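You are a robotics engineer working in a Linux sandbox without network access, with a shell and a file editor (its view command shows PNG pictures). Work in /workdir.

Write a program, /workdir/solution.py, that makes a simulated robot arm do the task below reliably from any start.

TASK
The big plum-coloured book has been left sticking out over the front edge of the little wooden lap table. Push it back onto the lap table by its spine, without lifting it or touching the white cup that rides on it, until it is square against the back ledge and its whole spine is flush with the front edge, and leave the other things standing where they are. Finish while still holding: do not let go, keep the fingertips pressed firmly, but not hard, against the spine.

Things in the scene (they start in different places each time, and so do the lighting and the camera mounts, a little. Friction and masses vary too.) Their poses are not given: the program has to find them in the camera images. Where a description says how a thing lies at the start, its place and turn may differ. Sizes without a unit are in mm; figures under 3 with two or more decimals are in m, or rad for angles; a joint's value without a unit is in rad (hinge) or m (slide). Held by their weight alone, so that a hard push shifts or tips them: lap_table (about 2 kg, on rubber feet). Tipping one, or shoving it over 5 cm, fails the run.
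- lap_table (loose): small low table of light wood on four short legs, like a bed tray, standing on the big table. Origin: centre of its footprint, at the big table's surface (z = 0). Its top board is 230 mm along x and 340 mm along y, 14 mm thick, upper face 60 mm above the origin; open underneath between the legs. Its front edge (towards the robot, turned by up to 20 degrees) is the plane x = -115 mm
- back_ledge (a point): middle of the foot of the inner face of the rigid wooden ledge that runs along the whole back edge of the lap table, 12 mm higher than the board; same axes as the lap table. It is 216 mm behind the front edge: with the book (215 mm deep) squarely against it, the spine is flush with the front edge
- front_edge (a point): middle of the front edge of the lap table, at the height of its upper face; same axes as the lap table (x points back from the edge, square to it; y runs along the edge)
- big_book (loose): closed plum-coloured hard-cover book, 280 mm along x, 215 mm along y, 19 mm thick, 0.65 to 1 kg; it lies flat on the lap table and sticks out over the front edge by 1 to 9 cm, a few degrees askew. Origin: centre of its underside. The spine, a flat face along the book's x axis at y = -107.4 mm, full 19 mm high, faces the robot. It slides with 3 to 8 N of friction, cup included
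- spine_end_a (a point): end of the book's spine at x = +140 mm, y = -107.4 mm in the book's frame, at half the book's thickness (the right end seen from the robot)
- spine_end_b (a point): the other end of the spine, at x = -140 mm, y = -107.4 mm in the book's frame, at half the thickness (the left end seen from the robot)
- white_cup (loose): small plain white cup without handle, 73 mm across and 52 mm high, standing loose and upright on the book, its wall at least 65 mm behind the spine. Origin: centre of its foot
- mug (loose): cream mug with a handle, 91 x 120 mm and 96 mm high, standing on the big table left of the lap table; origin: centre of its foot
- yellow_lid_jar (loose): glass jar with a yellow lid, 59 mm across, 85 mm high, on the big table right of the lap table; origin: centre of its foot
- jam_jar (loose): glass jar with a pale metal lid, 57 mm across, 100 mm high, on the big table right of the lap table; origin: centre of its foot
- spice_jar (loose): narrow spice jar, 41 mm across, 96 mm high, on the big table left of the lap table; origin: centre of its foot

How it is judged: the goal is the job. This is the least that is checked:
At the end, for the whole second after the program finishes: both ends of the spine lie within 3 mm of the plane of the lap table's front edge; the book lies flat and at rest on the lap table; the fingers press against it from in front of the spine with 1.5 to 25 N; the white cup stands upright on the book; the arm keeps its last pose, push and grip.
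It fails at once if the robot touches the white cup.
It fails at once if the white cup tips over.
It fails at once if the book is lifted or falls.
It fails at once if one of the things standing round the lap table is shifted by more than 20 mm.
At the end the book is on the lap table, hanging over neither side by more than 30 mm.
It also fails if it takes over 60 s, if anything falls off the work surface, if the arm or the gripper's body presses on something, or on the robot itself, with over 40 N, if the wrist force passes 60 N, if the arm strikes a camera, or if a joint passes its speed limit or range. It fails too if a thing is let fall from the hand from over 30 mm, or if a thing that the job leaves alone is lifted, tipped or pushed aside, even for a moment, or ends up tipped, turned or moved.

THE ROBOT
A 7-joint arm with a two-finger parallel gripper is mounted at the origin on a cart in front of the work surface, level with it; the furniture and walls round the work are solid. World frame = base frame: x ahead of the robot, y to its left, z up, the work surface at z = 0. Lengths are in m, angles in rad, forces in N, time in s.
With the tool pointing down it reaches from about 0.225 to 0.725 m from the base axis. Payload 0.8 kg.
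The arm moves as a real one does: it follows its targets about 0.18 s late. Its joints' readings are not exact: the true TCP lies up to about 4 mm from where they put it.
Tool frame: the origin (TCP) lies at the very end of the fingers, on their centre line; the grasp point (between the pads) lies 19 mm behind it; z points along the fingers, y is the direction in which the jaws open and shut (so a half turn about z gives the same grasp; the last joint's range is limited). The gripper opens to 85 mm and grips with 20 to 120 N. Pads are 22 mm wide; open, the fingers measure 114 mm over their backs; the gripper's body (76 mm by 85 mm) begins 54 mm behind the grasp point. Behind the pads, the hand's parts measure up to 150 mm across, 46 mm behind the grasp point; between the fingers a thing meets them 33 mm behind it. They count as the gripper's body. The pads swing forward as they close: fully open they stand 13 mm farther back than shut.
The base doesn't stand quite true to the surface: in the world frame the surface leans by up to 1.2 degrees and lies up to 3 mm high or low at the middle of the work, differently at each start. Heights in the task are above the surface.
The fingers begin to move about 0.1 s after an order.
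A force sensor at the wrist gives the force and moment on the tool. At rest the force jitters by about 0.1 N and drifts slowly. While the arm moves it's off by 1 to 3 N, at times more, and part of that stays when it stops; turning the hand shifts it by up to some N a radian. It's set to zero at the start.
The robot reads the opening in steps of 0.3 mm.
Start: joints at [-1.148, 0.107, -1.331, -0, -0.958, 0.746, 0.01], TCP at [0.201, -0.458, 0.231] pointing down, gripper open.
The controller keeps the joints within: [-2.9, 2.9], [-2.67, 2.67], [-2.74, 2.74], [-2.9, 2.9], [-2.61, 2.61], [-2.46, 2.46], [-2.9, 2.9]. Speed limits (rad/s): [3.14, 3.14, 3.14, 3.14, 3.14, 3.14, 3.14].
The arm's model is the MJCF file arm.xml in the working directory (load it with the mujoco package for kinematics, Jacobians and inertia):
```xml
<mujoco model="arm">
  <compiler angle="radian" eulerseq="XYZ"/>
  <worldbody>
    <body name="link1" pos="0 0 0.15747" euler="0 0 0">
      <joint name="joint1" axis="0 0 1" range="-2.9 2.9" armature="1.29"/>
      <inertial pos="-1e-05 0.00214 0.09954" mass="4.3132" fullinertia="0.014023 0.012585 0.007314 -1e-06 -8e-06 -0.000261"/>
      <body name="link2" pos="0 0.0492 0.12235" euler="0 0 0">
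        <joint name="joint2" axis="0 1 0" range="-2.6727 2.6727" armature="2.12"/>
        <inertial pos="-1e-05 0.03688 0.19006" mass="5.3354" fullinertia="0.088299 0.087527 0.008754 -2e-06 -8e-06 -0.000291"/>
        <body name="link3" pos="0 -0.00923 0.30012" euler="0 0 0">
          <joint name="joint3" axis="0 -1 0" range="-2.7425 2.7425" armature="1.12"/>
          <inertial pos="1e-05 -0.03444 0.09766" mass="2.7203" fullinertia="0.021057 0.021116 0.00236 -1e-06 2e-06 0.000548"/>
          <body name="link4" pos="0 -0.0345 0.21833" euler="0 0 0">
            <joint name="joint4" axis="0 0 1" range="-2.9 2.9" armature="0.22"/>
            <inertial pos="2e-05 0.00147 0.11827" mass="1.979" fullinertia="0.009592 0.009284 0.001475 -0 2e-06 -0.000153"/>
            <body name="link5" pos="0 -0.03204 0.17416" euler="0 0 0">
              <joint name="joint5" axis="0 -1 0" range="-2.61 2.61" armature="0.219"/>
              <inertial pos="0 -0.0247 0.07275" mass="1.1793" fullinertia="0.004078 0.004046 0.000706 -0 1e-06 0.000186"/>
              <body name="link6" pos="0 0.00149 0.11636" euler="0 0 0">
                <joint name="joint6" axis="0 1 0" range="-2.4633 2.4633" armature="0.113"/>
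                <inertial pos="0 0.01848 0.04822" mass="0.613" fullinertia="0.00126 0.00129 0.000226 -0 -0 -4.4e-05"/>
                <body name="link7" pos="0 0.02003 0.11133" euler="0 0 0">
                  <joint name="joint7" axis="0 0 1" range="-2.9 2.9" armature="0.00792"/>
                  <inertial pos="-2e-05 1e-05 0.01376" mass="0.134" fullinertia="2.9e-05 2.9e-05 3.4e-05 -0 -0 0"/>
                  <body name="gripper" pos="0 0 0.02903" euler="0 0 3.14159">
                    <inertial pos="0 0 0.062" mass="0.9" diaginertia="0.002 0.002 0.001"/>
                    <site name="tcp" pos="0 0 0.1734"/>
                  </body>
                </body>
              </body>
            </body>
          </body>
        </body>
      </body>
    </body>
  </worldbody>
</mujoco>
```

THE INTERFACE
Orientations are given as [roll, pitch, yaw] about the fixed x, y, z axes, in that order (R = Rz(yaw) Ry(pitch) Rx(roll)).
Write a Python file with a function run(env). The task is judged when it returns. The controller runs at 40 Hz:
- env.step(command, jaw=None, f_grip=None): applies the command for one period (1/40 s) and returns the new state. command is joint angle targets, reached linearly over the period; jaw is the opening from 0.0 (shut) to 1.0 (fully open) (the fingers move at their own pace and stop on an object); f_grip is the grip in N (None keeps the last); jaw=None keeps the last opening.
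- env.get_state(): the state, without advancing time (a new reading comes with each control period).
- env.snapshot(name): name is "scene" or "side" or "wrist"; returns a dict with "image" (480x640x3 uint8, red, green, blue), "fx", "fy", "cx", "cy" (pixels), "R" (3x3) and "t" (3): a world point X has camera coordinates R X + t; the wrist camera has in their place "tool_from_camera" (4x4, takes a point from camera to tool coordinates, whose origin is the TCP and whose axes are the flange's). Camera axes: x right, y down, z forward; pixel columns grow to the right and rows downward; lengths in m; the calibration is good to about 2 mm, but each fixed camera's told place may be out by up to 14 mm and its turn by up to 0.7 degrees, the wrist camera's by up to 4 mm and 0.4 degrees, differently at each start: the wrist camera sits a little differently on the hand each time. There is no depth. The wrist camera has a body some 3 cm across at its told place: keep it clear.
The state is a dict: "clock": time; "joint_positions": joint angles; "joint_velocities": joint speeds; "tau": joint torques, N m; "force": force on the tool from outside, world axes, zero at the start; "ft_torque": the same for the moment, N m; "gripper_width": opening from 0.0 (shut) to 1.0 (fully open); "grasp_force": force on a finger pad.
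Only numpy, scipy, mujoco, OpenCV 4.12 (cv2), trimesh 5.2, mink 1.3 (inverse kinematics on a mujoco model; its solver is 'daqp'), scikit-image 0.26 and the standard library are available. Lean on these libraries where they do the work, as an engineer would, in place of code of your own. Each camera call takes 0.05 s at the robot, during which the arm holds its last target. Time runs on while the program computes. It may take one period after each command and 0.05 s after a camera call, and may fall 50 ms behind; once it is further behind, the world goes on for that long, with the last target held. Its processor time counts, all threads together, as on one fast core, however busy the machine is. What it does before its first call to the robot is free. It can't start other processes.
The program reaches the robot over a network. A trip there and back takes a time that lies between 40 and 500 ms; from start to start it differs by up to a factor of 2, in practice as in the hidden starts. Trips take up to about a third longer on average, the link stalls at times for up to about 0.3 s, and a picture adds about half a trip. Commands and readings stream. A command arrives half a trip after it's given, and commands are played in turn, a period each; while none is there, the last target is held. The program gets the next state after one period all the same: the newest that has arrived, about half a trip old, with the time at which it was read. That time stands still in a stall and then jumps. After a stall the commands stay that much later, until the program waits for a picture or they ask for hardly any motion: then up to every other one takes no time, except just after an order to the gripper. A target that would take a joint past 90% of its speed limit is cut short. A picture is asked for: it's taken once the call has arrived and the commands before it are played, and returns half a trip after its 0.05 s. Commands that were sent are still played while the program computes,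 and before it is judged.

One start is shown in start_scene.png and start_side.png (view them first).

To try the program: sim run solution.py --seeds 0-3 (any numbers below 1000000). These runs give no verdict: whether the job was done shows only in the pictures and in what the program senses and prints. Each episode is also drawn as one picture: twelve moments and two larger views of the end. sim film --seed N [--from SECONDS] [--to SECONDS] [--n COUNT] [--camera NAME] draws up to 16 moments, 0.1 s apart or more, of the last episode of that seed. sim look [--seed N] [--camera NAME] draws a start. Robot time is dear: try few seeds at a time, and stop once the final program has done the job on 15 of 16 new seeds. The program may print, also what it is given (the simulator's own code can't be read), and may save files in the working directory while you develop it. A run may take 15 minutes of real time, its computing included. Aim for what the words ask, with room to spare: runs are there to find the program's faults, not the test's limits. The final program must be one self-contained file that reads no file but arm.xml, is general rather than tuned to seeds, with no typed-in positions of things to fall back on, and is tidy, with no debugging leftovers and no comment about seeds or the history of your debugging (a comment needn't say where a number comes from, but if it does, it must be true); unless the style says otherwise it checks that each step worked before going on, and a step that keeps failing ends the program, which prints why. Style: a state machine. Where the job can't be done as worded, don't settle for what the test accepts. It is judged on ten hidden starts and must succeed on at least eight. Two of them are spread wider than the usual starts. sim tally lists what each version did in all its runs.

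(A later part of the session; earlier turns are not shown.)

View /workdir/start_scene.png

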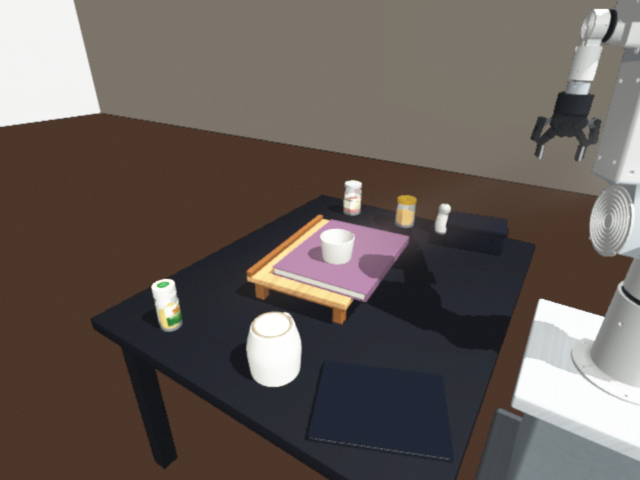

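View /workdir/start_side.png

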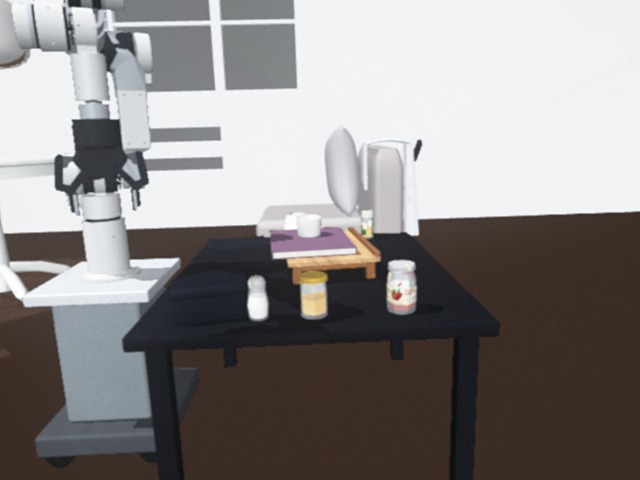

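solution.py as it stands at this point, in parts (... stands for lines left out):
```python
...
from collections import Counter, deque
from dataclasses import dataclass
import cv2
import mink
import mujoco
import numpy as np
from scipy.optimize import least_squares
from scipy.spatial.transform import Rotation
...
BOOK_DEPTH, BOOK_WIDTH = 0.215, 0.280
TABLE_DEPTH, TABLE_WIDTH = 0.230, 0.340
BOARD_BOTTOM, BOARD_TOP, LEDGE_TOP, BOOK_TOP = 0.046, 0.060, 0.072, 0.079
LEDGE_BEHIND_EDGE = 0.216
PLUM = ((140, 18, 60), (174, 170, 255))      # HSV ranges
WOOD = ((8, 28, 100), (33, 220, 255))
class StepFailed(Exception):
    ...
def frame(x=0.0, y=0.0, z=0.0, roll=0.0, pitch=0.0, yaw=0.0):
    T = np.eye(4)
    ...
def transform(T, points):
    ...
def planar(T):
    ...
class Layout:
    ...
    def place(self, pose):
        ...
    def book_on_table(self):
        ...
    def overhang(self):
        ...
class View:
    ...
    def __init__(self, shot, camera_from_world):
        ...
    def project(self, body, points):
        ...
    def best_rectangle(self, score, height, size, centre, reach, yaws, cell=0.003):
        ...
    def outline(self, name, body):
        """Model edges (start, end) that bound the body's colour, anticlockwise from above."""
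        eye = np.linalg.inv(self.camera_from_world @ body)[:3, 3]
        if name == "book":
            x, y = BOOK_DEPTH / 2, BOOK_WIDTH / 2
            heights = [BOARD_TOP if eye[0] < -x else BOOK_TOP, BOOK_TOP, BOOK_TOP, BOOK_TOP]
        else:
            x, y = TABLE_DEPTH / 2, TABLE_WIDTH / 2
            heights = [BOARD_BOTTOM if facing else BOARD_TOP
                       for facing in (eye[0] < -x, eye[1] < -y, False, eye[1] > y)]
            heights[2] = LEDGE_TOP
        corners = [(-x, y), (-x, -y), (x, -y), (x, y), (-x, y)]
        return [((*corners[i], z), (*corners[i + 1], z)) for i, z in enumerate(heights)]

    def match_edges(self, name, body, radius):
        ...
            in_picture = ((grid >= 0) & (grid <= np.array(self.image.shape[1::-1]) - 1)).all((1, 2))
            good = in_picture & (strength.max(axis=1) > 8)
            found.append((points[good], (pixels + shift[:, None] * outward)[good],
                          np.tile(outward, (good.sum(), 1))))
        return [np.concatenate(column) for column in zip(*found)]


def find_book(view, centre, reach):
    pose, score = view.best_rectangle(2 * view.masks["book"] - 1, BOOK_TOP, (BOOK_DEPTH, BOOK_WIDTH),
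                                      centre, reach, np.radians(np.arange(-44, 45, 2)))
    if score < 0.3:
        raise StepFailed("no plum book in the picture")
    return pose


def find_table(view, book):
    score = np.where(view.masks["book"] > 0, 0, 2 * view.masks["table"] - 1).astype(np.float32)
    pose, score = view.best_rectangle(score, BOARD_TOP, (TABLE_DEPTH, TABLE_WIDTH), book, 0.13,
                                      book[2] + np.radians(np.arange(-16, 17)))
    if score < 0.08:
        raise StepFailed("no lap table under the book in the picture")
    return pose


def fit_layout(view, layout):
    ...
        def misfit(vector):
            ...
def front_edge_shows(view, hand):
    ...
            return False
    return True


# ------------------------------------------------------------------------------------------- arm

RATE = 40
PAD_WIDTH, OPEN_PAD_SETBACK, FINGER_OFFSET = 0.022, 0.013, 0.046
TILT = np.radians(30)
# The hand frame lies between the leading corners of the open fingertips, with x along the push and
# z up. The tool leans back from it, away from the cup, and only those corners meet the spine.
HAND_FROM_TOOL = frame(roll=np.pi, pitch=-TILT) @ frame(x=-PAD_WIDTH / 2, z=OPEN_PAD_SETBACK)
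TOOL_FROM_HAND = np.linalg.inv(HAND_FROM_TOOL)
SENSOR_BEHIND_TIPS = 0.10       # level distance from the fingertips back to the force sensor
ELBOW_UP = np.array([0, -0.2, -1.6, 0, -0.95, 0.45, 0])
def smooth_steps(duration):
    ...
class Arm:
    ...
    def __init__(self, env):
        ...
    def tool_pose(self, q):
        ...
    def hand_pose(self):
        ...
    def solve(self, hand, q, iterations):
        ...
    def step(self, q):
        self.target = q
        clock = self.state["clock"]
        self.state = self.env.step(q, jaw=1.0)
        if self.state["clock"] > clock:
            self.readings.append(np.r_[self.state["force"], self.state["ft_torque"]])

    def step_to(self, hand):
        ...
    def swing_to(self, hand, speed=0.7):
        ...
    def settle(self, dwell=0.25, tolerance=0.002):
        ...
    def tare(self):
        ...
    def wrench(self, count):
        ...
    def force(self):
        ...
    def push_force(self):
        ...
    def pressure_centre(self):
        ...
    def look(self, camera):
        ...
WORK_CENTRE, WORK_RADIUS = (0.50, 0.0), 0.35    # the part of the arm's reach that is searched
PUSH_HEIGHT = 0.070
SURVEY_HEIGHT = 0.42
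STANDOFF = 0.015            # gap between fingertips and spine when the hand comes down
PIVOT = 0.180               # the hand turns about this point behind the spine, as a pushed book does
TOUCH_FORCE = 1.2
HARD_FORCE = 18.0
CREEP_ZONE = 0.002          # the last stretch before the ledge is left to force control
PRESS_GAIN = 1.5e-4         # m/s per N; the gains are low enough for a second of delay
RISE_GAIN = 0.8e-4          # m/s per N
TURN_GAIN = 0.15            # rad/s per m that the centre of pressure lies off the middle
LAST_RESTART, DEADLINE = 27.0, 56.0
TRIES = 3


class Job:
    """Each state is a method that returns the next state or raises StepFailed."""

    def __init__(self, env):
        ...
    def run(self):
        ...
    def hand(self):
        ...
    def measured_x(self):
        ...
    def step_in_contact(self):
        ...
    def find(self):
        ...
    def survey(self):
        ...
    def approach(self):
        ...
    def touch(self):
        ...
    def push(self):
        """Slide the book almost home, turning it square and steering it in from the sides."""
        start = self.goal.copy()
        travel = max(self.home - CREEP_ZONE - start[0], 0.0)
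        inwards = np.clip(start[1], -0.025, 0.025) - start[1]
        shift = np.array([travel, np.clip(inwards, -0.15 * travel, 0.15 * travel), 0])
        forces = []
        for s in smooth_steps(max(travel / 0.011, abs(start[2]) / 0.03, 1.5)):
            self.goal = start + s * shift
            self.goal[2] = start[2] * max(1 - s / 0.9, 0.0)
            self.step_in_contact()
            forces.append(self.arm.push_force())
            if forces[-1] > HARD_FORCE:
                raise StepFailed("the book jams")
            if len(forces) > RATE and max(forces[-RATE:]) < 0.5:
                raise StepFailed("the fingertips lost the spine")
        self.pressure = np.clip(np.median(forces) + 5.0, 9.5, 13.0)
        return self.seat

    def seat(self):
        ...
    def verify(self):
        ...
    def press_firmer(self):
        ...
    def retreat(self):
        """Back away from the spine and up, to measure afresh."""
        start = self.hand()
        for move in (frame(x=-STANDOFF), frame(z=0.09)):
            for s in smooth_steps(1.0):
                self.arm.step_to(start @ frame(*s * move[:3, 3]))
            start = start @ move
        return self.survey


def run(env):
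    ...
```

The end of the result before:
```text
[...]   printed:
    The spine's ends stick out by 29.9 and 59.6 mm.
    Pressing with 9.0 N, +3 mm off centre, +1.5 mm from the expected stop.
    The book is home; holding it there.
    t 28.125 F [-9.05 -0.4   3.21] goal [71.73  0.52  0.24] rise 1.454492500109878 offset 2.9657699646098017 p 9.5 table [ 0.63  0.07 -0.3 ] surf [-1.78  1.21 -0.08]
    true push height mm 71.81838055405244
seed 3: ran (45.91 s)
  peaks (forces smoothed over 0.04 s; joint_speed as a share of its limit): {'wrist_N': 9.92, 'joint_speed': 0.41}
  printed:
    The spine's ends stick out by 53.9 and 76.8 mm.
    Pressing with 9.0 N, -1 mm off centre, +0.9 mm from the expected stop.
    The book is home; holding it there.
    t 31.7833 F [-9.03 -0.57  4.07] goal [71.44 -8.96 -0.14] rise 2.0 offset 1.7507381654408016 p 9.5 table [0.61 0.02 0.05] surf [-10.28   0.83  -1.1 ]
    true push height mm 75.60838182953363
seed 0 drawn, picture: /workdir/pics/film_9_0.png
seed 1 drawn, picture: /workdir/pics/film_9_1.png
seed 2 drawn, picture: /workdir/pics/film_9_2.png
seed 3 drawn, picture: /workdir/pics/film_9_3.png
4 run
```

```bash
cd /workdir; ls dev/w_*; cat > dev/e.py <<'E'
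import sys,pickle,numpy as np,cv2
np.set_printoptions(linewidth=200,formatter={"float":lambda x:"%6.2f"%x})
ims=[]
for f in sys.argv[2:]:
    log,sh=pickle.load(open(f,"rb")); print(f)
    if int(sys.argv[1]):
      for t,c,m,y,r,w,pc in log[::int(sys.argv[1])]: print("%.1f"%t,np.array([c*1e3,m*1e3,y*57.3,r*1e3]),w[0],w[1],"%.0f"%(pc*1e3))
    ims.append(cv2.resize(sh[-1][295:365,130:590,::-1],None,fx=3,fy=3,interpolation=0))
cv2.imwrite("dev/v.png",np.vstack(ims))
E
python dev/e.py 22 dev/w_*
```

View /workdir/dev/v.png

```text
dev/w_609_22.pkl
dev/w_626_65.pkl
dev/w_637_-120.pkl
dev/w_644_-30.pkl
dev/w_609_22.pkl
12.7 [-65.03 -65.97  -4.69   0.00] [ -5.82   0.46   5.12] [  0.03   0.37   0.01] -7
13.3 [-64.48 -65.97  -4.64   0.23] [ -5.87   0.39   4.98] [  0.04   0.41   0.02] -6
13.8 [-61.54 -64.57  -4.40   0.43] [ -5.12   0.18   4.01] [  0.03   0.40   0.01] -7
14.4 [-55.36 -60.06  -3.89   0.55] [ -4.09   0.43   1.80] [ -0.01   0.46  -0.01] -12
14.9 [-46.24 -52.29  -3.14   0.58] [ -3.72  -0.06  -0.24] [ -0.03   0.56  -0.05] -13
15.5 [-35.32 -42.66  -2.23   0.55] [ -2.96   0.03  -1.62] [ -0.02   0.61  -0.03] -19
16.0 [-24.13 -30.82  -1.31   0.47] [ -3.21  -0.15  -2.29] [ -0.03   0.62  -0.01] -4
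16.6 [-14.29 -19.90  -0.50   0.39] [ -3.03   0.49  -1.60] [ -0.02   0.61   0.00] -6
17.1 [ -7.09 -10.96  -0.00   0.32] [ -2.94   0.51  -1.39] [ -0.03   0.58   0.02] -15
17.7 [ -3.15  -5.00  -0.00   0.27] [ -3.05   0.18  -0.41] [ -0.06   0.56   0.03] -0
18.2 [ -2.03  -2.33  -0.00   0.25] [ -2.99  -0.16  -0.31] [ -0.11   0.55   0.01] 11
18.8 [ -1.69  -1.82   0.00   0.24] [ -2.99  -0.74  -0.25] [ -0.19   0.50  -0.07] -0
19.3 [ -1.19  -1.42   0.00   0.25] [ -3.39  -0.63   0.50] [ -0.18   0.51  -0.08] -7
19.9 [ -0.70  -0.94   0.00   0.28] [ -3.65  -0.28   0.80] [ -0.15   0.50  -0.07] -11
20.4 [ -0.23  -0.49   0.00   0.32] [ -3.89  -0.16   1.00] [ -0.15   0.51  -0.06] -14
21.0 [  0.24  -0.05   0.00   0.36] [ -3.81   0.12   0.89] [ -0.09   0.49  -0.05] -14
21.5 [  0.71   0.39   0.00   0.39] [ -3.84   0.14   0.66] [ -0.08   0.51  -0.02] -14
22.1 [  1.15   0.60   0.00   0.44] [ -5.17   0.12   1.80] [ -0.09   0.62  -0.01] -8
22.6 [  1.46   0.67   0.00   0.54] [ -6.17   0.22   2.92] [ -0.10   0.69  -0.04] -9
23.2 [  1.72   0.69   0.00   0.68] [ -6.90   0.10   3.26] [ -0.11   0.74  -0.04] -8
23.7 [  1.94   0.72   0.00   0.82] [ -7.00   0.43   3.37] [ -0.11   0.76  -0.02] -9
24.3 [  2.14   0.74  -0.04   0.98] [ -7.40   0.26   3.45] [ -0.11   0.80  -0.03] -8
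24.8 [  2.32   0.76  -0.07   1.13] [ -7.37   0.05   3.33] [ -0.14   0.82  -0.03] -5
25.4 [  2.50   0.80  -0.09   1.27] [ -7.33   0.05   3.15] [ -0.15   0.84  -0.02] -6
25.9 [  2.67   0.80  -0.11   1.41] [ -7.46  -0.18   3.19] [ -0.18   0.87  -0.04] -4
26.5 [  2.83   0.82  -0.13   1.55] [ -7.52  -0.24   2.99] [ -0.16   0.88  -0.04] -3
27.0 [  2.98   0.83  -0.14   1.69] [ -7.69  -0.36   3.04] [ -0.18   0.91  -0.03] -2
27.6 [  3.12   0.83  -0.14   1.82] [ -7.84  -0.49   2.79] [ -0.21   0.93  -0.04] -1
28.1 [  3.26   0.83  -0.14   1.94] [ -7.94  -0.58   2.83] [ -0.20   0.96  -0.06] 1
28.7 [  3.39   0.85  -0.14   2.00] [ -8.01  -0.64   2.80] [ -0.21   0.97  -0.05] 1
29.2 [  3.50   0.86  -0.14   2.00] [ -8.40  -0.62   3.16] [ -0.22   0.99  -0.07] -0
29.8 [  3.58   0.86  -0.14   2.00] [ -8.65  -0.59   3.57] [ -0.22   1.01  -0.06] -1
30.3 [  3.64   0.88  -0.14   2.00] [ -8.97  -0.67   3.72] [ -0.22   1.01  -0.06] 0
30.9 [  3.68   0.88  -0.14   2.00] [ -9.04  -0.66   4.03] [ -0.22   1.02  -0.05] 0
31.4 [  3.69   0.88  -0.14   2.00] [ -9.16  -0.59   4.00] [ -0.23   1.03  -0.07] -1
dev/w_626_65.pkl
13.2 [-44.98 -45.47  -6.10  -0.02] [ -4.81  -0.03   2.36] [  0.02   0.51   0.08] 17
13.8 [-43.89 -44.83  -5.92   0.08] [ -4.16   1.00   1.31] [  0.13   0.55   0.12] 12
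14.3 [-38.61 -41.43  -5.09   0.11] [ -4.10   1.16   0.58] [  0.18   0.57   0.10] 5
14.9 [-29.10 -34.05  -3.59   0.10] [ -3.48   0.34  -0.82] [  0.08   0.61  -0.01] -12
15.4 [-17.88 -23.37  -1.83   0.09] [ -3.73   0.64   0.60] [  0.06   0.56  -0.02] -22
16.0 [ -8.37 -12.88  -0.33   0.15] [ -4.11   0.49   2.18] [  0.06   0.50   0.02] -20
16.5 [ -3.09  -5.23  -0.00   0.26] [ -4.90   0.28   3.15] [  0.04   0.48   0.04] -3
17.1 [ -2.00  -2.35  -0.00   0.40] [ -5.11   0.18   3.20] [  0.03   0.48   0.04] 6
17.6 [ -1.66  -1.96   0.00   0.53] [ -5.07   0.16   2.79] [  0.04   0.49   0.03] 3
18.2 [ -1.29  -1.64   0.00   0.64] [ -4.72  -0.09   2.22] [ -0.03   0.53   0.04] 6
18.7 [ -0.89  -1.29   0.00   0.72] [ -4.42   0.03   1.16] [ -0.03   0.56   0.01] 4
19.3 [ -0.47  -0.89   0.00   0.76] [ -4.11  -0.21   0.11] [ -0.07   0.61  -0.00] -1
19.8 [ -0.01  -0.35   0.00   0.74] [ -3.75  -0.08  -0.74] [ -0.08   0.63  -0.03] -4
20.4 [  0.48   0.16   0.00   0.69] [ -3.48  -0.18  -1.59] [ -0.08   0.66  -0.04] -7
20.9 [  0.97   0.63   0.00   0.63] [ -3.84  -0.17  -1.27] [ -0.08   0.70  -0.05] -7
21.5 [  1.36   0.83   0.00   0.60] [ -5.85  -0.25   0.05] [ -0.10   0.87  -0.04] -4
22.0 [  1.63   0.91   0.00   0.61] [ -6.83  -0.56   0.92] [ -0.10   0.95  -0.03] 1
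22.6 [  1.83   1.00   0.01   0.66] [ -7.38  -0.60   1.24] [ -0.09   1.02  -0.03] 3
23.1 [  2.00   1.06   0.02   0.72] [ -7.74  -0.59   1.65] [ -0.09   1.05  -0.04] 3
23.7 [  2.15   1.15   0.05   0.79] [ -7.77  -0.41   1.48] [ -0.08   1.08  -0.02] 6
24.2 [  2.30   1.21   0.08   0.85] [ -7.94  -0.50   1.65] [ -0.07   1.08  -0.00] 7
24.8 [  2.42   1.33   0.12   0.93] [ -8.02  -0.51   1.98] [ -0.07   1.07  -0.00] 7
25.3 [  2.53   1.39   0.15   1.02] [ -8.27  -0.54   2.13] [ -0.07   1.08  -0.01] 7
25.9 [  2.61   1.45   0.18   1.13] [ -8.54  -0.67   2.58] [ -0.06   1.10  -0.01] 5
26.4 [  2.68   1.46   0.20   1.24] [ -8.86  -0.48   2.79] [ -0.04   1.09  -0.01] 5
27.0 [  2.73   1.51   0.22   1.37] [ -8.79  -0.61   2.87] [ -0.05   1.07  -0.02] 5
27.5 [  2.76   1.51   0.24   1.45] [ -8.97  -0.60   3.12] [ -0.03   1.08  -0.02] 4
28.1 [  2.76   1.51   0.24   1.45] [ -9.02  -0.36   3.19] [ -0.02   1.08  -0.01] 3
dev/w_637_-120.pkl
12.4 [-36.07 -37.51   3.12  -0.01] [ -7.46   1.02   6.11] [  0.02   0.51  -0.05] -19
13.0 [-34.42 -37.05   2.96   0.26] [ -5.61  -0.07   4.93] [ -0.03   0.39  -0.05] -17
13.5 [-27.20 -33.14   2.22   0.50] [ -6.62   0.17   4.85] [ -0.05   0.45   0.04] 7
14.1 [-16.19 -23.62   1.10   0.73] [ -6.69  -0.49   5.45] [ -0.08   0.43  -0.01] 8
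14.6 [ -6.54 -12.74   0.12   0.95] [ -6.06  -0.83   4.83] [ -0.09   0.45  -0.04] 5
15.2 [ -2.27  -5.71   0.00   1.17] [ -6.13  -0.68   5.35] [ -0.15   0.44  -0.14] -4
15.7 [ -1.80  -3.99   0.00   1.39] [ -5.79  -0.32   4.42] [ -0.07   0.47  -0.11] -14
16.3 [ -1.34  -3.60   0.00   1.57] [ -5.63  -0.09   3.76] [ -0.04   0.49  -0.10] -16
16.8 [ -0.86  -3.18   0.00   1.72] [ -5.28   0.24   3.16] [  0.01   0.51  -0.07] -17
17.4 [ -0.37  -2.78   0.00   1.86] [ -5.17   0.01   3.12] [  0.03   0.52  -0.06] -14
17.9 [  0.08  -2.34   0.00   2.00] [ -4.81   0.07   2.66] [  0.04   0.49  -0.05] -11
18.5 [  0.57  -1.86   0.00   2.00] [ -5.03   0.09   2.07] [  0.05   0.60  -0.04] -10
19.0 [  1.06  -0.35   0.00   1.96] [ -2.56  -0.61  -3.07] [ -0.01   0.69  -0.07] -13
19.6 [  1.56   0.76   0.00   1.83] [ -3.87  -0.11  -2.30] [  0.03   0.83  -0.12] -24
20.1 [  2.04   0.94   0.00   1.76] [ -6.42   0.06  -0.43] [  0.08   1.05  -0.12] -22
20.7 [  2.38   1.03   0.00   1.77] [ -7.87   0.46   0.88] [  0.13   1.19  -0.09] -18
21.2 [  2.62   1.08  -0.02   1.82] [ -9.17   0.53   1.58] [  0.16   1.28  -0.10] -17
21.8 [  2.77   1.13  -0.09   1.90] [-10.13   0.71   2.27] [  0.15   1.37  -0.06] -14
22.1 [  2.85   1.15  -0.14   2.00] [-10.74   1.06   2.41] [  0.23   1.41   0.04] -8
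22.9 [  2.92   1.17  -0.17   2.00] [-10.60   0.86   2.56] [  0.21   1.42   0.04] -4
23.4 [  2.97   1.20  -0.18   2.00] [-10.85   0.76   2.60] [  0.20   1.42   0.03] -3
24.0 [  2.99   1.20  -0.19   2.00] [-10.96   0.62   2.80] [  0.21   1.44   0.04] -2
24.5 [  2.99   1.20  -0.19   2.00] [-10.94   0.55   2.82] [  0.22   1.44   0.05] -2
dev/w_644_-30.pkl
11.9 [-56.40 -57.17  -1.20  -0.00] [ -5.58  -0.19   3.41] [ -0.04   0.51  -0.08] -11
12.4 [-55.68 -56.89  -1.19   0.15] [ -4.51  -0.60   2.68] [ -0.05   0.43  -0.09] -8
13.0 [-51.93 -54.56  -1.09   0.26] [ -4.36  -0.67   1.85] [ -0.07   0.52  -0.08] -9
13.5 [-44.43 -48.64  -0.91   0.32] [ -3.66  -0.30  -0.32] [ -0.07   0.58  -0.05] -5
14.1 [-34.09 -39.60  -0.66   0.31] [ -3.30  -0.15  -0.25] [ -0.01   0.59  -0.01] 0
14.6 [-22.80 -28.50  -0.38   0.29] [ -3.38   0.07  -0.48] [ -0.00   0.59   0.01] -7
15.2 [-12.74 -17.55  -0.13   0.28] [ -3.69  -0.18  -0.61] [ -0.01   0.59   0.00] 9
15.7 [ -5.73  -8.91  -0.00   0.27] [ -3.50   0.26  -0.40] [ -0.01   0.57   0.01] -3
16.3 [ -2.49  -4.00  -0.00   0.27] [ -3.73   0.05   0.20] [ -0.01   0.56  -0.01] 2
16.8 [ -1.96  -2.08   0.00   0.28] [ -4.02  -0.18   0.31] [ -0.02   0.56  -0.01] -1
17.4 [ -1.50  -1.73   0.00   0.30] [ -4.00  -0.20   0.24] [ -0.03   0.56  -0.03] -0
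17.9 [ -1.04  -1.27   0.00   0.31] [ -3.81   0.07   0.37] [ -0.03   0.57  -0.01] -1
18.5 [ -0.57  -0.82   0.00   0.33] [ -3.97  -0.26   0.53] [ -0.03   0.56  -0.02] 0
19.0 [ -0.11  -0.36   0.00   0.34] [ -3.94  -0.34   0.40] [ -0.03   0.59  -0.03] 3
19.6 [  0.36   0.11   0.00   0.35] [ -3.78  -0.46   0.18] [ -0.03   0.57  -0.03] 6
20.1 [  0.82   0.57   0.00   0.36] [ -3.95  -0.27   0.11] [ -0.02   0.57  -0.01] 2
20.7 [  1.23   0.73   0.00   0.38] [ -5.60  -0.41   1.24] [ -0.03   0.73  -0.02] 3
21.2 [  1.52   0.78   0.00   0.45] [ -6.44  -0.41   1.70] [ -0.03   0.79  -0.04] 0
21.8 [  1.75   0.84   0.00   0.53] [ -7.02  -0.39   2.09] [ -0.07   0.87  -0.04] -1
22.3 [  1.95   0.85  -0.01   0.63] [ -7.45  -0.38   2.44] [ -0.06   0.91  -0.07] -2
22.9 [  2.11   0.90  -0.02   0.74] [ -7.58  -0.33   2.54] [ -0.07   0.94  -0.06] -3
23.4 [  2.26   0.91  -0.03   0.85] [ -7.86  -0.38   2.46] [ -0.08   0.96  -0.05] -3
24.0 [  2.39   0.95  -0.05   0.95] [ -7.87  -0.34   2.31] [ -0.10   1.00  -0.07] -3
24.5 [  2.52   0.99  -0.06   1.06] [ -7.98  -0.55   2.07] [ -0.13   1.05  -0.08] -3
25.1 [  2.64   0.99  -0.08   1.15] [ -7.84  -0.50   2.23] [ -0.12   1.06  -0.09] -3
25.6 [  2.76   1.01  -0.09   1.24] [ -8.15  -0.69   2.10] [ -0.14   1.09  -0.09] -2
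26.2 [  2.88   1.01  -0.10   1.32] [ -8.06  -0.75   1.74] [ -0.15   1.11  -0.09] -2
26.7 [  2.99   1.02  -0.11   1.40] [ -8.21  -0.88   1.59] [ -0.17   1.12  -0.10] -2
27.3 [  3.08   1.03  -0.11   1.48] [ -8.69  -0.85   1.97] [ -0.17   1.16  -0.10] -1
27.8 [  3.15   1.03  -0.12   1.57] [ -8.54  -0.96   1.82] [ -0.18   1.17  -0.10] -1
28.4 [  3.22   1.04  -0.12   1.65] [ -8.64  -1.01   1.75] [ -0.18   1.20  -0.10] -0
28.9 [  3.29   1.04  -0.12   1.72] [ -8.71  -1.10   1.61] [ -0.18   1.21  -0.11] 0
29.5 [  3.36   1.04  -0.12   1.78] [ -8.67  -1.08   1.25] [ -0.21   1.22  -0.11] 0
30.0 [  3.43   1.05  -0.12   1.84] [ -8.88  -1.08   1.52] [ -0.20   1.25  -0.12] -1
30.6 [  3.48   1.05  -0.13   1.91] [ -8.82  -1.10   1.66] [ -0.22   1.25  -0.12] -0
31.1 [  3.52   1.05  -0.13   1.95] [ -8.94  -1.15   1.43] [ -0.21   1.25  -0.11] -0
31.7 [  3.52   1.06  -0.13   1.95] [ -8.90  -1.11   1.39] [ -0.22   1.25  -0.13] -1
```

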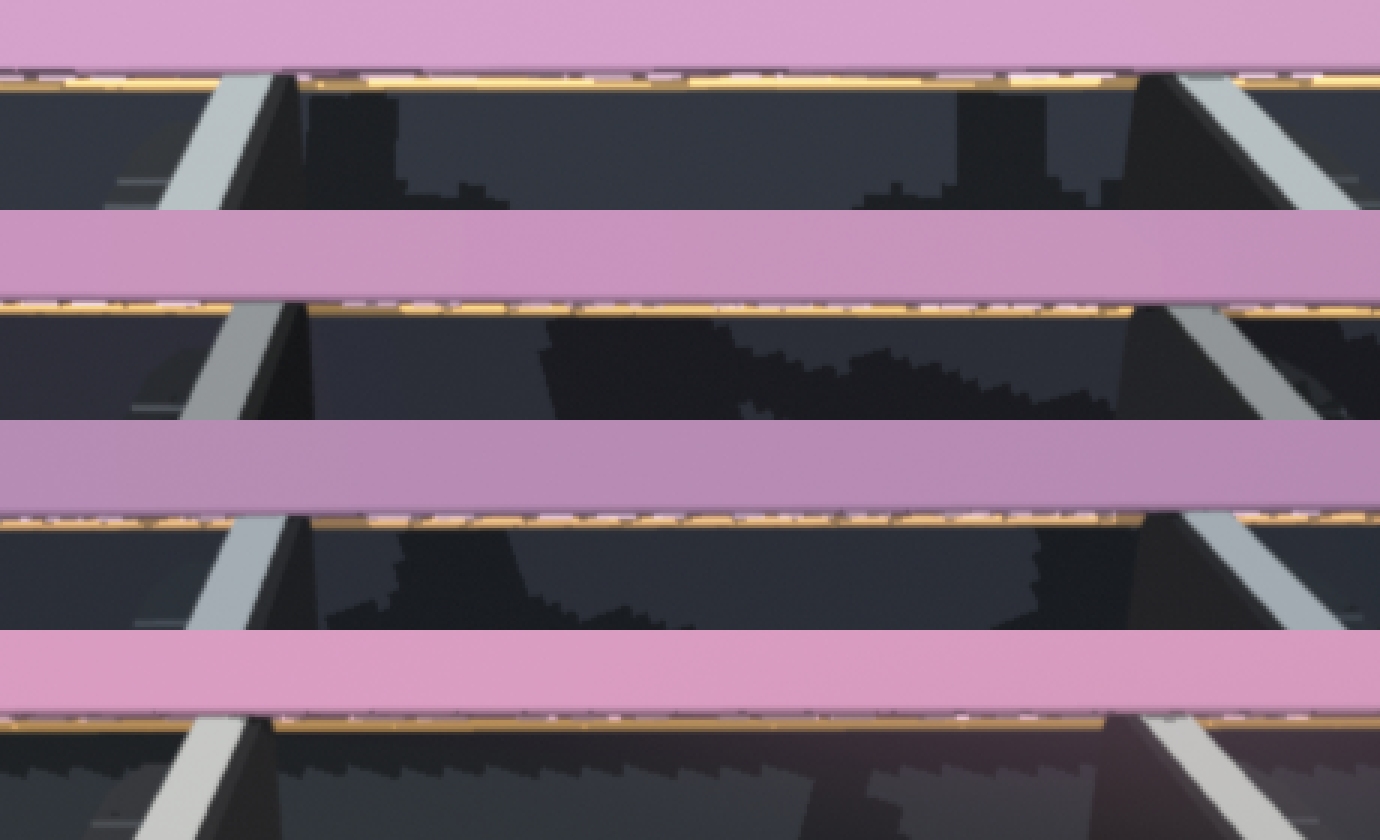

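```bash
cd /workdir; python - <<'E'
s=open("solution.py").read()
def r(a,b):
    global s
    assert a in s,a
    s=s.replace(a,b)
r("0.022, 0.013, 0.046","0.022, 0.0155, 0.046")
r("self.env.step(q, jaw=1.0)","self.env.step(q)")
r("PRESS_GAIN = 1.5e-4         # m/s per N; the gains are low enough for a second of delay","PRESS_GAIN = 2.0e-4         # m/s per N; the gains are low because the readings come late")
r("27.0, 56.0","22.0, 56.0")
r("+ 5.0, 9.5, 13.0)","+ 5.5, 10.5, 13.0)")
r("""        start = self.hand()
        for move in (frame(x=-STANDOFF), frame(z=0.09)):
            for s in smooth_steps(1.0):
                self.arm.step_to(start @ frame(*s * move[:3, 3]))
            start = start @ move
""","""        for move in np.array([[-STANDOFF, 0, 0], [0, 0, 0.09]]):
            start = self.arm.tool_pose(self.arm.target) @ TOOL_FROM_HAND
            for s in smooth_steps(1.0):
                self.arm.step_to(start @ frame(*(s * move)))
""")
r("""            heights = [BOARD_BOTTOM if facing else BOARD_TOP
                       for facing in (eye[0] < -x, eye[1] < -y, False, eye[1] > y)]
            heights[2] = LEDGE_TOP
""","""            front, right, left = (BOARD_BOTTOM if facing else BOARD_TOP
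                                  for facing in (eye[0] < -x, eye[1] < -y, eye[1] > y))
            heights = [front, right, LEDGE_TOP, left]
""")
r("VERIFY.\n","VERIFY. A failed step\nis tried again, after RETREAT or PRESS_FIRMER where that helps, while tries and time last.\n")
r("def find_book(view, centre, reach):\n",'def find_book(view, centre, reach):\n    """Rough planar pose of the book within `reach` of `centre`."""\n')
r("def find_table(view, book):\n",'def find_table(view, book):\n    """Rough planar pose of the lap table, part of which the book hides."""\n')
open("solution.py","w").write(s)
E
sim run solution.py --seeds 100-103
```

```text
seed 100: ran (26.53 s)
  peaks (forces smoothed over 0.04 s; joint_speed as a share of its limit): {'wrist_N': 10.59, 'joint_speed': 0.41}
  printed:
    The spine's ends stick out by 43.6 and 15.9 mm.
    Pressing with 10.8 N, +3 mm off centre, +1.3 mm from the expected stop.
    The book is home; holding it there.
seed 101: ran (34.48 s)
  peaks (forces smoothed over 0.04 s; joint_speed as a share of its limit): {'wrist_N': 19.55, 'joint_speed': 0.41}
  printed:
    The spine's ends stick out by 53.0 and 62.4 mm.
    Pressing with 11.8 N, -0 mm off centre, +0.1 mm from the expected stop.
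    verify failed: the spine still hides the lap table's front edge
    Pressing with 13.4 N, -1 mm off centre, +0.3 mm from the expected stop.
    verify failed: the spine still hides the lap table's front edge
    Pressing with 14.8 N, -0 mm off centre, +0.3 mm from the expected stop.
    verify failed: the spine still hides the lap table's front edge
    Giving up.
seed 102: ran (28.43 s)
  peaks (forces smoothed over 0.04 s; joint_speed as a share of its limit): {'wrist_N': 10.62, 'joint_speed': 0.41}
  printed:
    The spine's ends stick out by 44.3 and 39.8 mm.
    Pressing with 10.3 N, +1 mm off centre, +1.0 mm from the expected stop.
    The book is home; holding it there.
seed 103: ran (30.12 s)
  peaks (forces smoothed over 0.04 s; joint_speed as a share of its limit): {'wrist_N': 10.64, 'joint_speed': 0.4}
  printed:
    The spine's ends stick out by 40.1 and 28.9 mm.
    Pressing with 10.3 N, +0 mm off centre, +1.6 mm from the expected stop.
    The book is home; holding it there.
seed 100 drawn, picture: /workdir/pics/film_13_100.png
seed 101 drawn, picture: /workdir/pics/film_13_101.png
seed 102 drawn, picture: /workdir/pics/film_13_102.png
seed 103 drawn, picture: /workdir/pics/film_13_103.png
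4 run
```

View /workdir/pics/film_13_101.png

```bash
cd /workdir; rm dev/w_*; (cat solution.py; echo HEIGHT=1; cat dev/wrap.py) > dev/trial.py; sim run dev/trial.py --seeds 101; python dev/e.py 20 dev/w_*
```

View /workdir/dev/v.png

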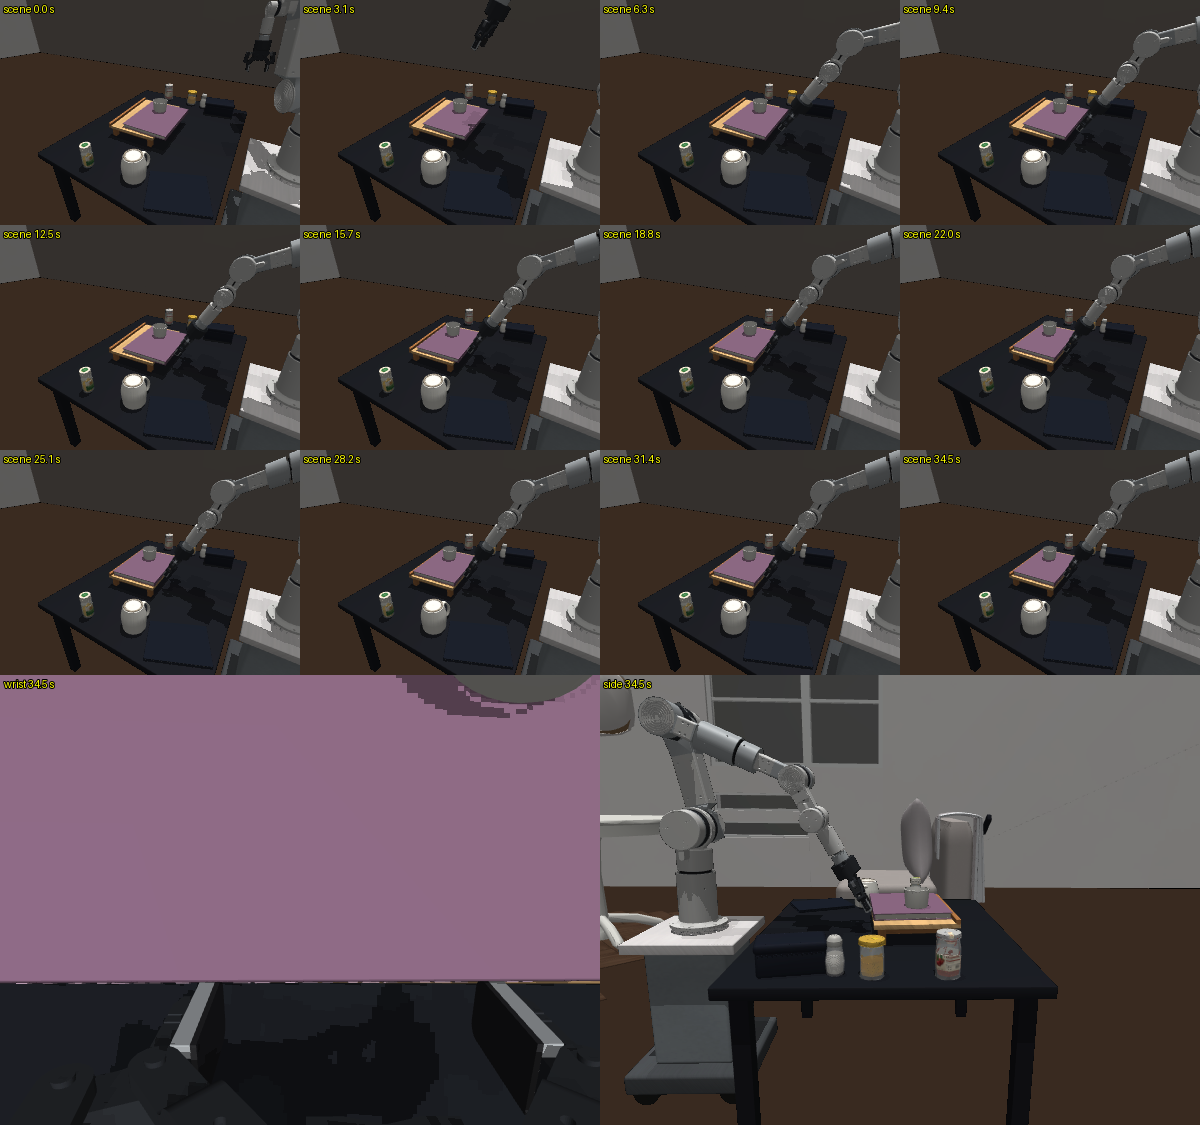

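```text
seed 101: ran (45.34 s)
  peaks (forces smoothed over 0.04 s; joint_speed as a share of its limit): {'wrist_N': 19.55, 'joint_speed': 0.41}
  printed:
    The spine's ends stick out by 53.0 and 62.4 mm.
    Pressing with 11.8 N, -0 mm off centre, +0.1 mm from the expected stop.
    verify failed: the spine still hides the lap table's front edge
    Pressing with 13.4 N, -1 mm off centre, +0.3 mm from the expected stop.
    verify failed: the spine still hides the lap table's front edge
    Pressing with 14.8 N, -0 mm off centre, +0.3 mm from the expected stop.
    verify failed: the spine still hides the lap table's front edge
    Giving up.
    t 32.9417 F [-14.83   0.34  13.08] goal [72.85 14.6   0.02] rise 2.0 offset 2.169988135208134 p 15.0 table [ 0.62 -0.01  0.06] surf [-9.17 -0.18 -0.93]
    true push height mm 72.6219205794393
seed 101 drawn, picture: /workdir/pics/film_14_101.png
1 run
dev/w_623_-5.pkl
12.4 [-56.46 -57.83  -1.93  -0.04] [ -6.07  -0.08   5.28] [ -0.14   0.38  -0.12] -19
12.9 [-55.91 -57.66  -1.90   0.18] [ -6.49  -0.23   5.21] [ -0.15   0.40  -0.12] -17
13.4 [-53.00 -56.65  -1.79   0.41] [ -7.67  -0.19   6.67] [ -0.13   0.49  -0.17] -18
13.9 [-46.98 -52.36  -1.55   0.63] [ -6.84   0.18   4.86] [ -0.09   0.44  -0.09] -14
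14.4 [-38.31 -45.01  -1.21   0.83] [ -6.48   0.24   5.29] [ -0.05   0.45  -0.05] -9
14.9 [-28.20 -35.58  -0.82   1.04] [ -6.04   0.83   5.12] [ -0.01   0.44  -0.02] -12
15.4 [-18.25 -25.41  -0.42   1.25] [ -6.53   0.21   5.33] [ -0.03   0.44  -0.01] -6
15.9 [-10.03 -16.14  -0.10   1.46] [ -6.70  -0.06   5.57] [ -0.01   0.44  -0.00] -4
16.4 [ -4.63  -9.21  -0.00   1.67] [ -6.84   0.17   5.34] [ -0.02   0.43   0.01] -7
16.9 [ -2.30  -5.40  -0.00   1.88] [ -6.56   0.29   5.01] [  0.01   0.44   0.06] 1
17.4 [ -1.91  -4.35   0.00   2.00] [ -6.45   0.52   4.64] [  0.01   0.46   0.05] 1
17.9 [ -1.35  -3.97   0.00   2.00] [ -6.55   0.35   4.60] [  0.02   0.46   0.06] 3
18.4 [ -0.78  -3.40   0.00   2.00] [ -6.44   0.52   4.87] [  0.03   0.45   0.08] 4
18.9 [ -0.23  -2.84   0.00   2.00] [ -6.39   0.32   4.86] [  0.04   0.45   0.08] 6
19.4 [  0.33  -2.28   0.00   2.00] [ -6.46   0.41   4.87] [  0.06   0.46   0.09] 6
19.9 [  0.90  -1.71   0.00   2.00] [ -6.42   0.37   4.71] [ -0.00   0.45   0.07] 7
20.4 [  1.46  -1.11   0.00   2.00] [ -6.53   0.32   4.59] [ -0.02   0.47   0.05] 5
20.9 [  2.02  -0.54   0.00   2.00] [ -6.46  -0.01   4.84] [ -0.02   0.45   0.06] 5
21.4 [  2.55  -0.24   0.00   2.00] [ -7.52   0.05   5.84] [ -0.03   0.51   0.05] 5
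21.9 [  2.96  -0.09   0.00   2.00] [ -8.65   0.01   6.80] [ -0.01   0.56   0.04] 5
22.4 [  3.25  -0.04   0.00   2.00] [ -9.81  -0.04   7.93] [ -0.02   0.64   0.04] 5
22.9 [  3.45   0.08   0.02   2.00] [-10.54   0.11   8.80] [ -0.01   0.67   0.03] 4
23.4 [  3.58   0.09   0.04   2.00] [-11.04   0.14   9.33] [  0.01   0.69   0.02] 2
23.9 [  3.67   0.11   0.04   2.00] [-11.43  -0.00   9.63] [  0.01   0.72   0.00] 0
24.4 [  3.73   0.12   0.04   2.00] [-11.67   0.03   9.87] [ -0.00   0.73  -0.00] -0
24.9 [  3.76   0.12   0.04   2.00] [-11.86   0.14   9.90] [  0.00   0.75   0.01] -1
25.4 [  3.76   0.11   0.04   2.00] [-11.87   0.02   9.90] [ -0.01   0.75   0.01] -0
26.2 [  3.89   0.12   0.04   2.00] [-11.80   0.01  10.05] [ -0.01   0.74   0.01] 0
26.7 [  4.03   0.15   0.04   2.00] [-12.51   0.10  10.74] [ -0.00   0.81   0.00] -0
27.2 [  4.11   0.16   0.04   2.00] [-12.97   0.03  11.21] [  0.00   0.82   0.01] -0
27.7 [  4.16   0.24   0.04   2.00] [-12.80   0.31  11.10] [  0.03   0.81   0.01] -1
28.1 [  4.24   0.24   0.03   2.00] [-12.94   0.30  11.26] [  0.03   0.83   0.01] -1
28.7 [  4.29   0.25   0.03   2.00] [-13.20   0.22  11.50] [  0.01   0.85   0.02] -1
29.2 [  4.30   0.25   0.03   2.00] [-13.36   0.23  11.70] [  0.01   0.86   0.01] -1
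29.7 [  4.30   0.25   0.03   2.00] [-13.34   0.29  11.54] [  0.01   0.84   0.01] -1
30.4 [  4.40   0.25   0.02   2.00] [-13.53   0.29  11.68] [  0.03   0.85   0.02] -1
30.8 [  4.54   0.27   0.02   2.00] [-13.86   0.46  12.30] [  0.01   0.87   0.02] -1
31.4 [  4.62   0.28   0.02   2.00] [-14.44   0.27  12.60] [  0.02   0.91   0.03] -0
31.8 [  4.66   0.29   0.02   2.00] [-14.66   0.40  12.94] [  0.03   0.92   0.03] 0
32.4 [  4.68   0.30   0.02   2.00] [-14.89   0.33  13.10] [  0.01   0.93   0.04] -0
32.8 [  4.68   0.30   0.02   2.00] [-14.71   0.38  13.00] [  0.01   0.93   0.04] -0
```

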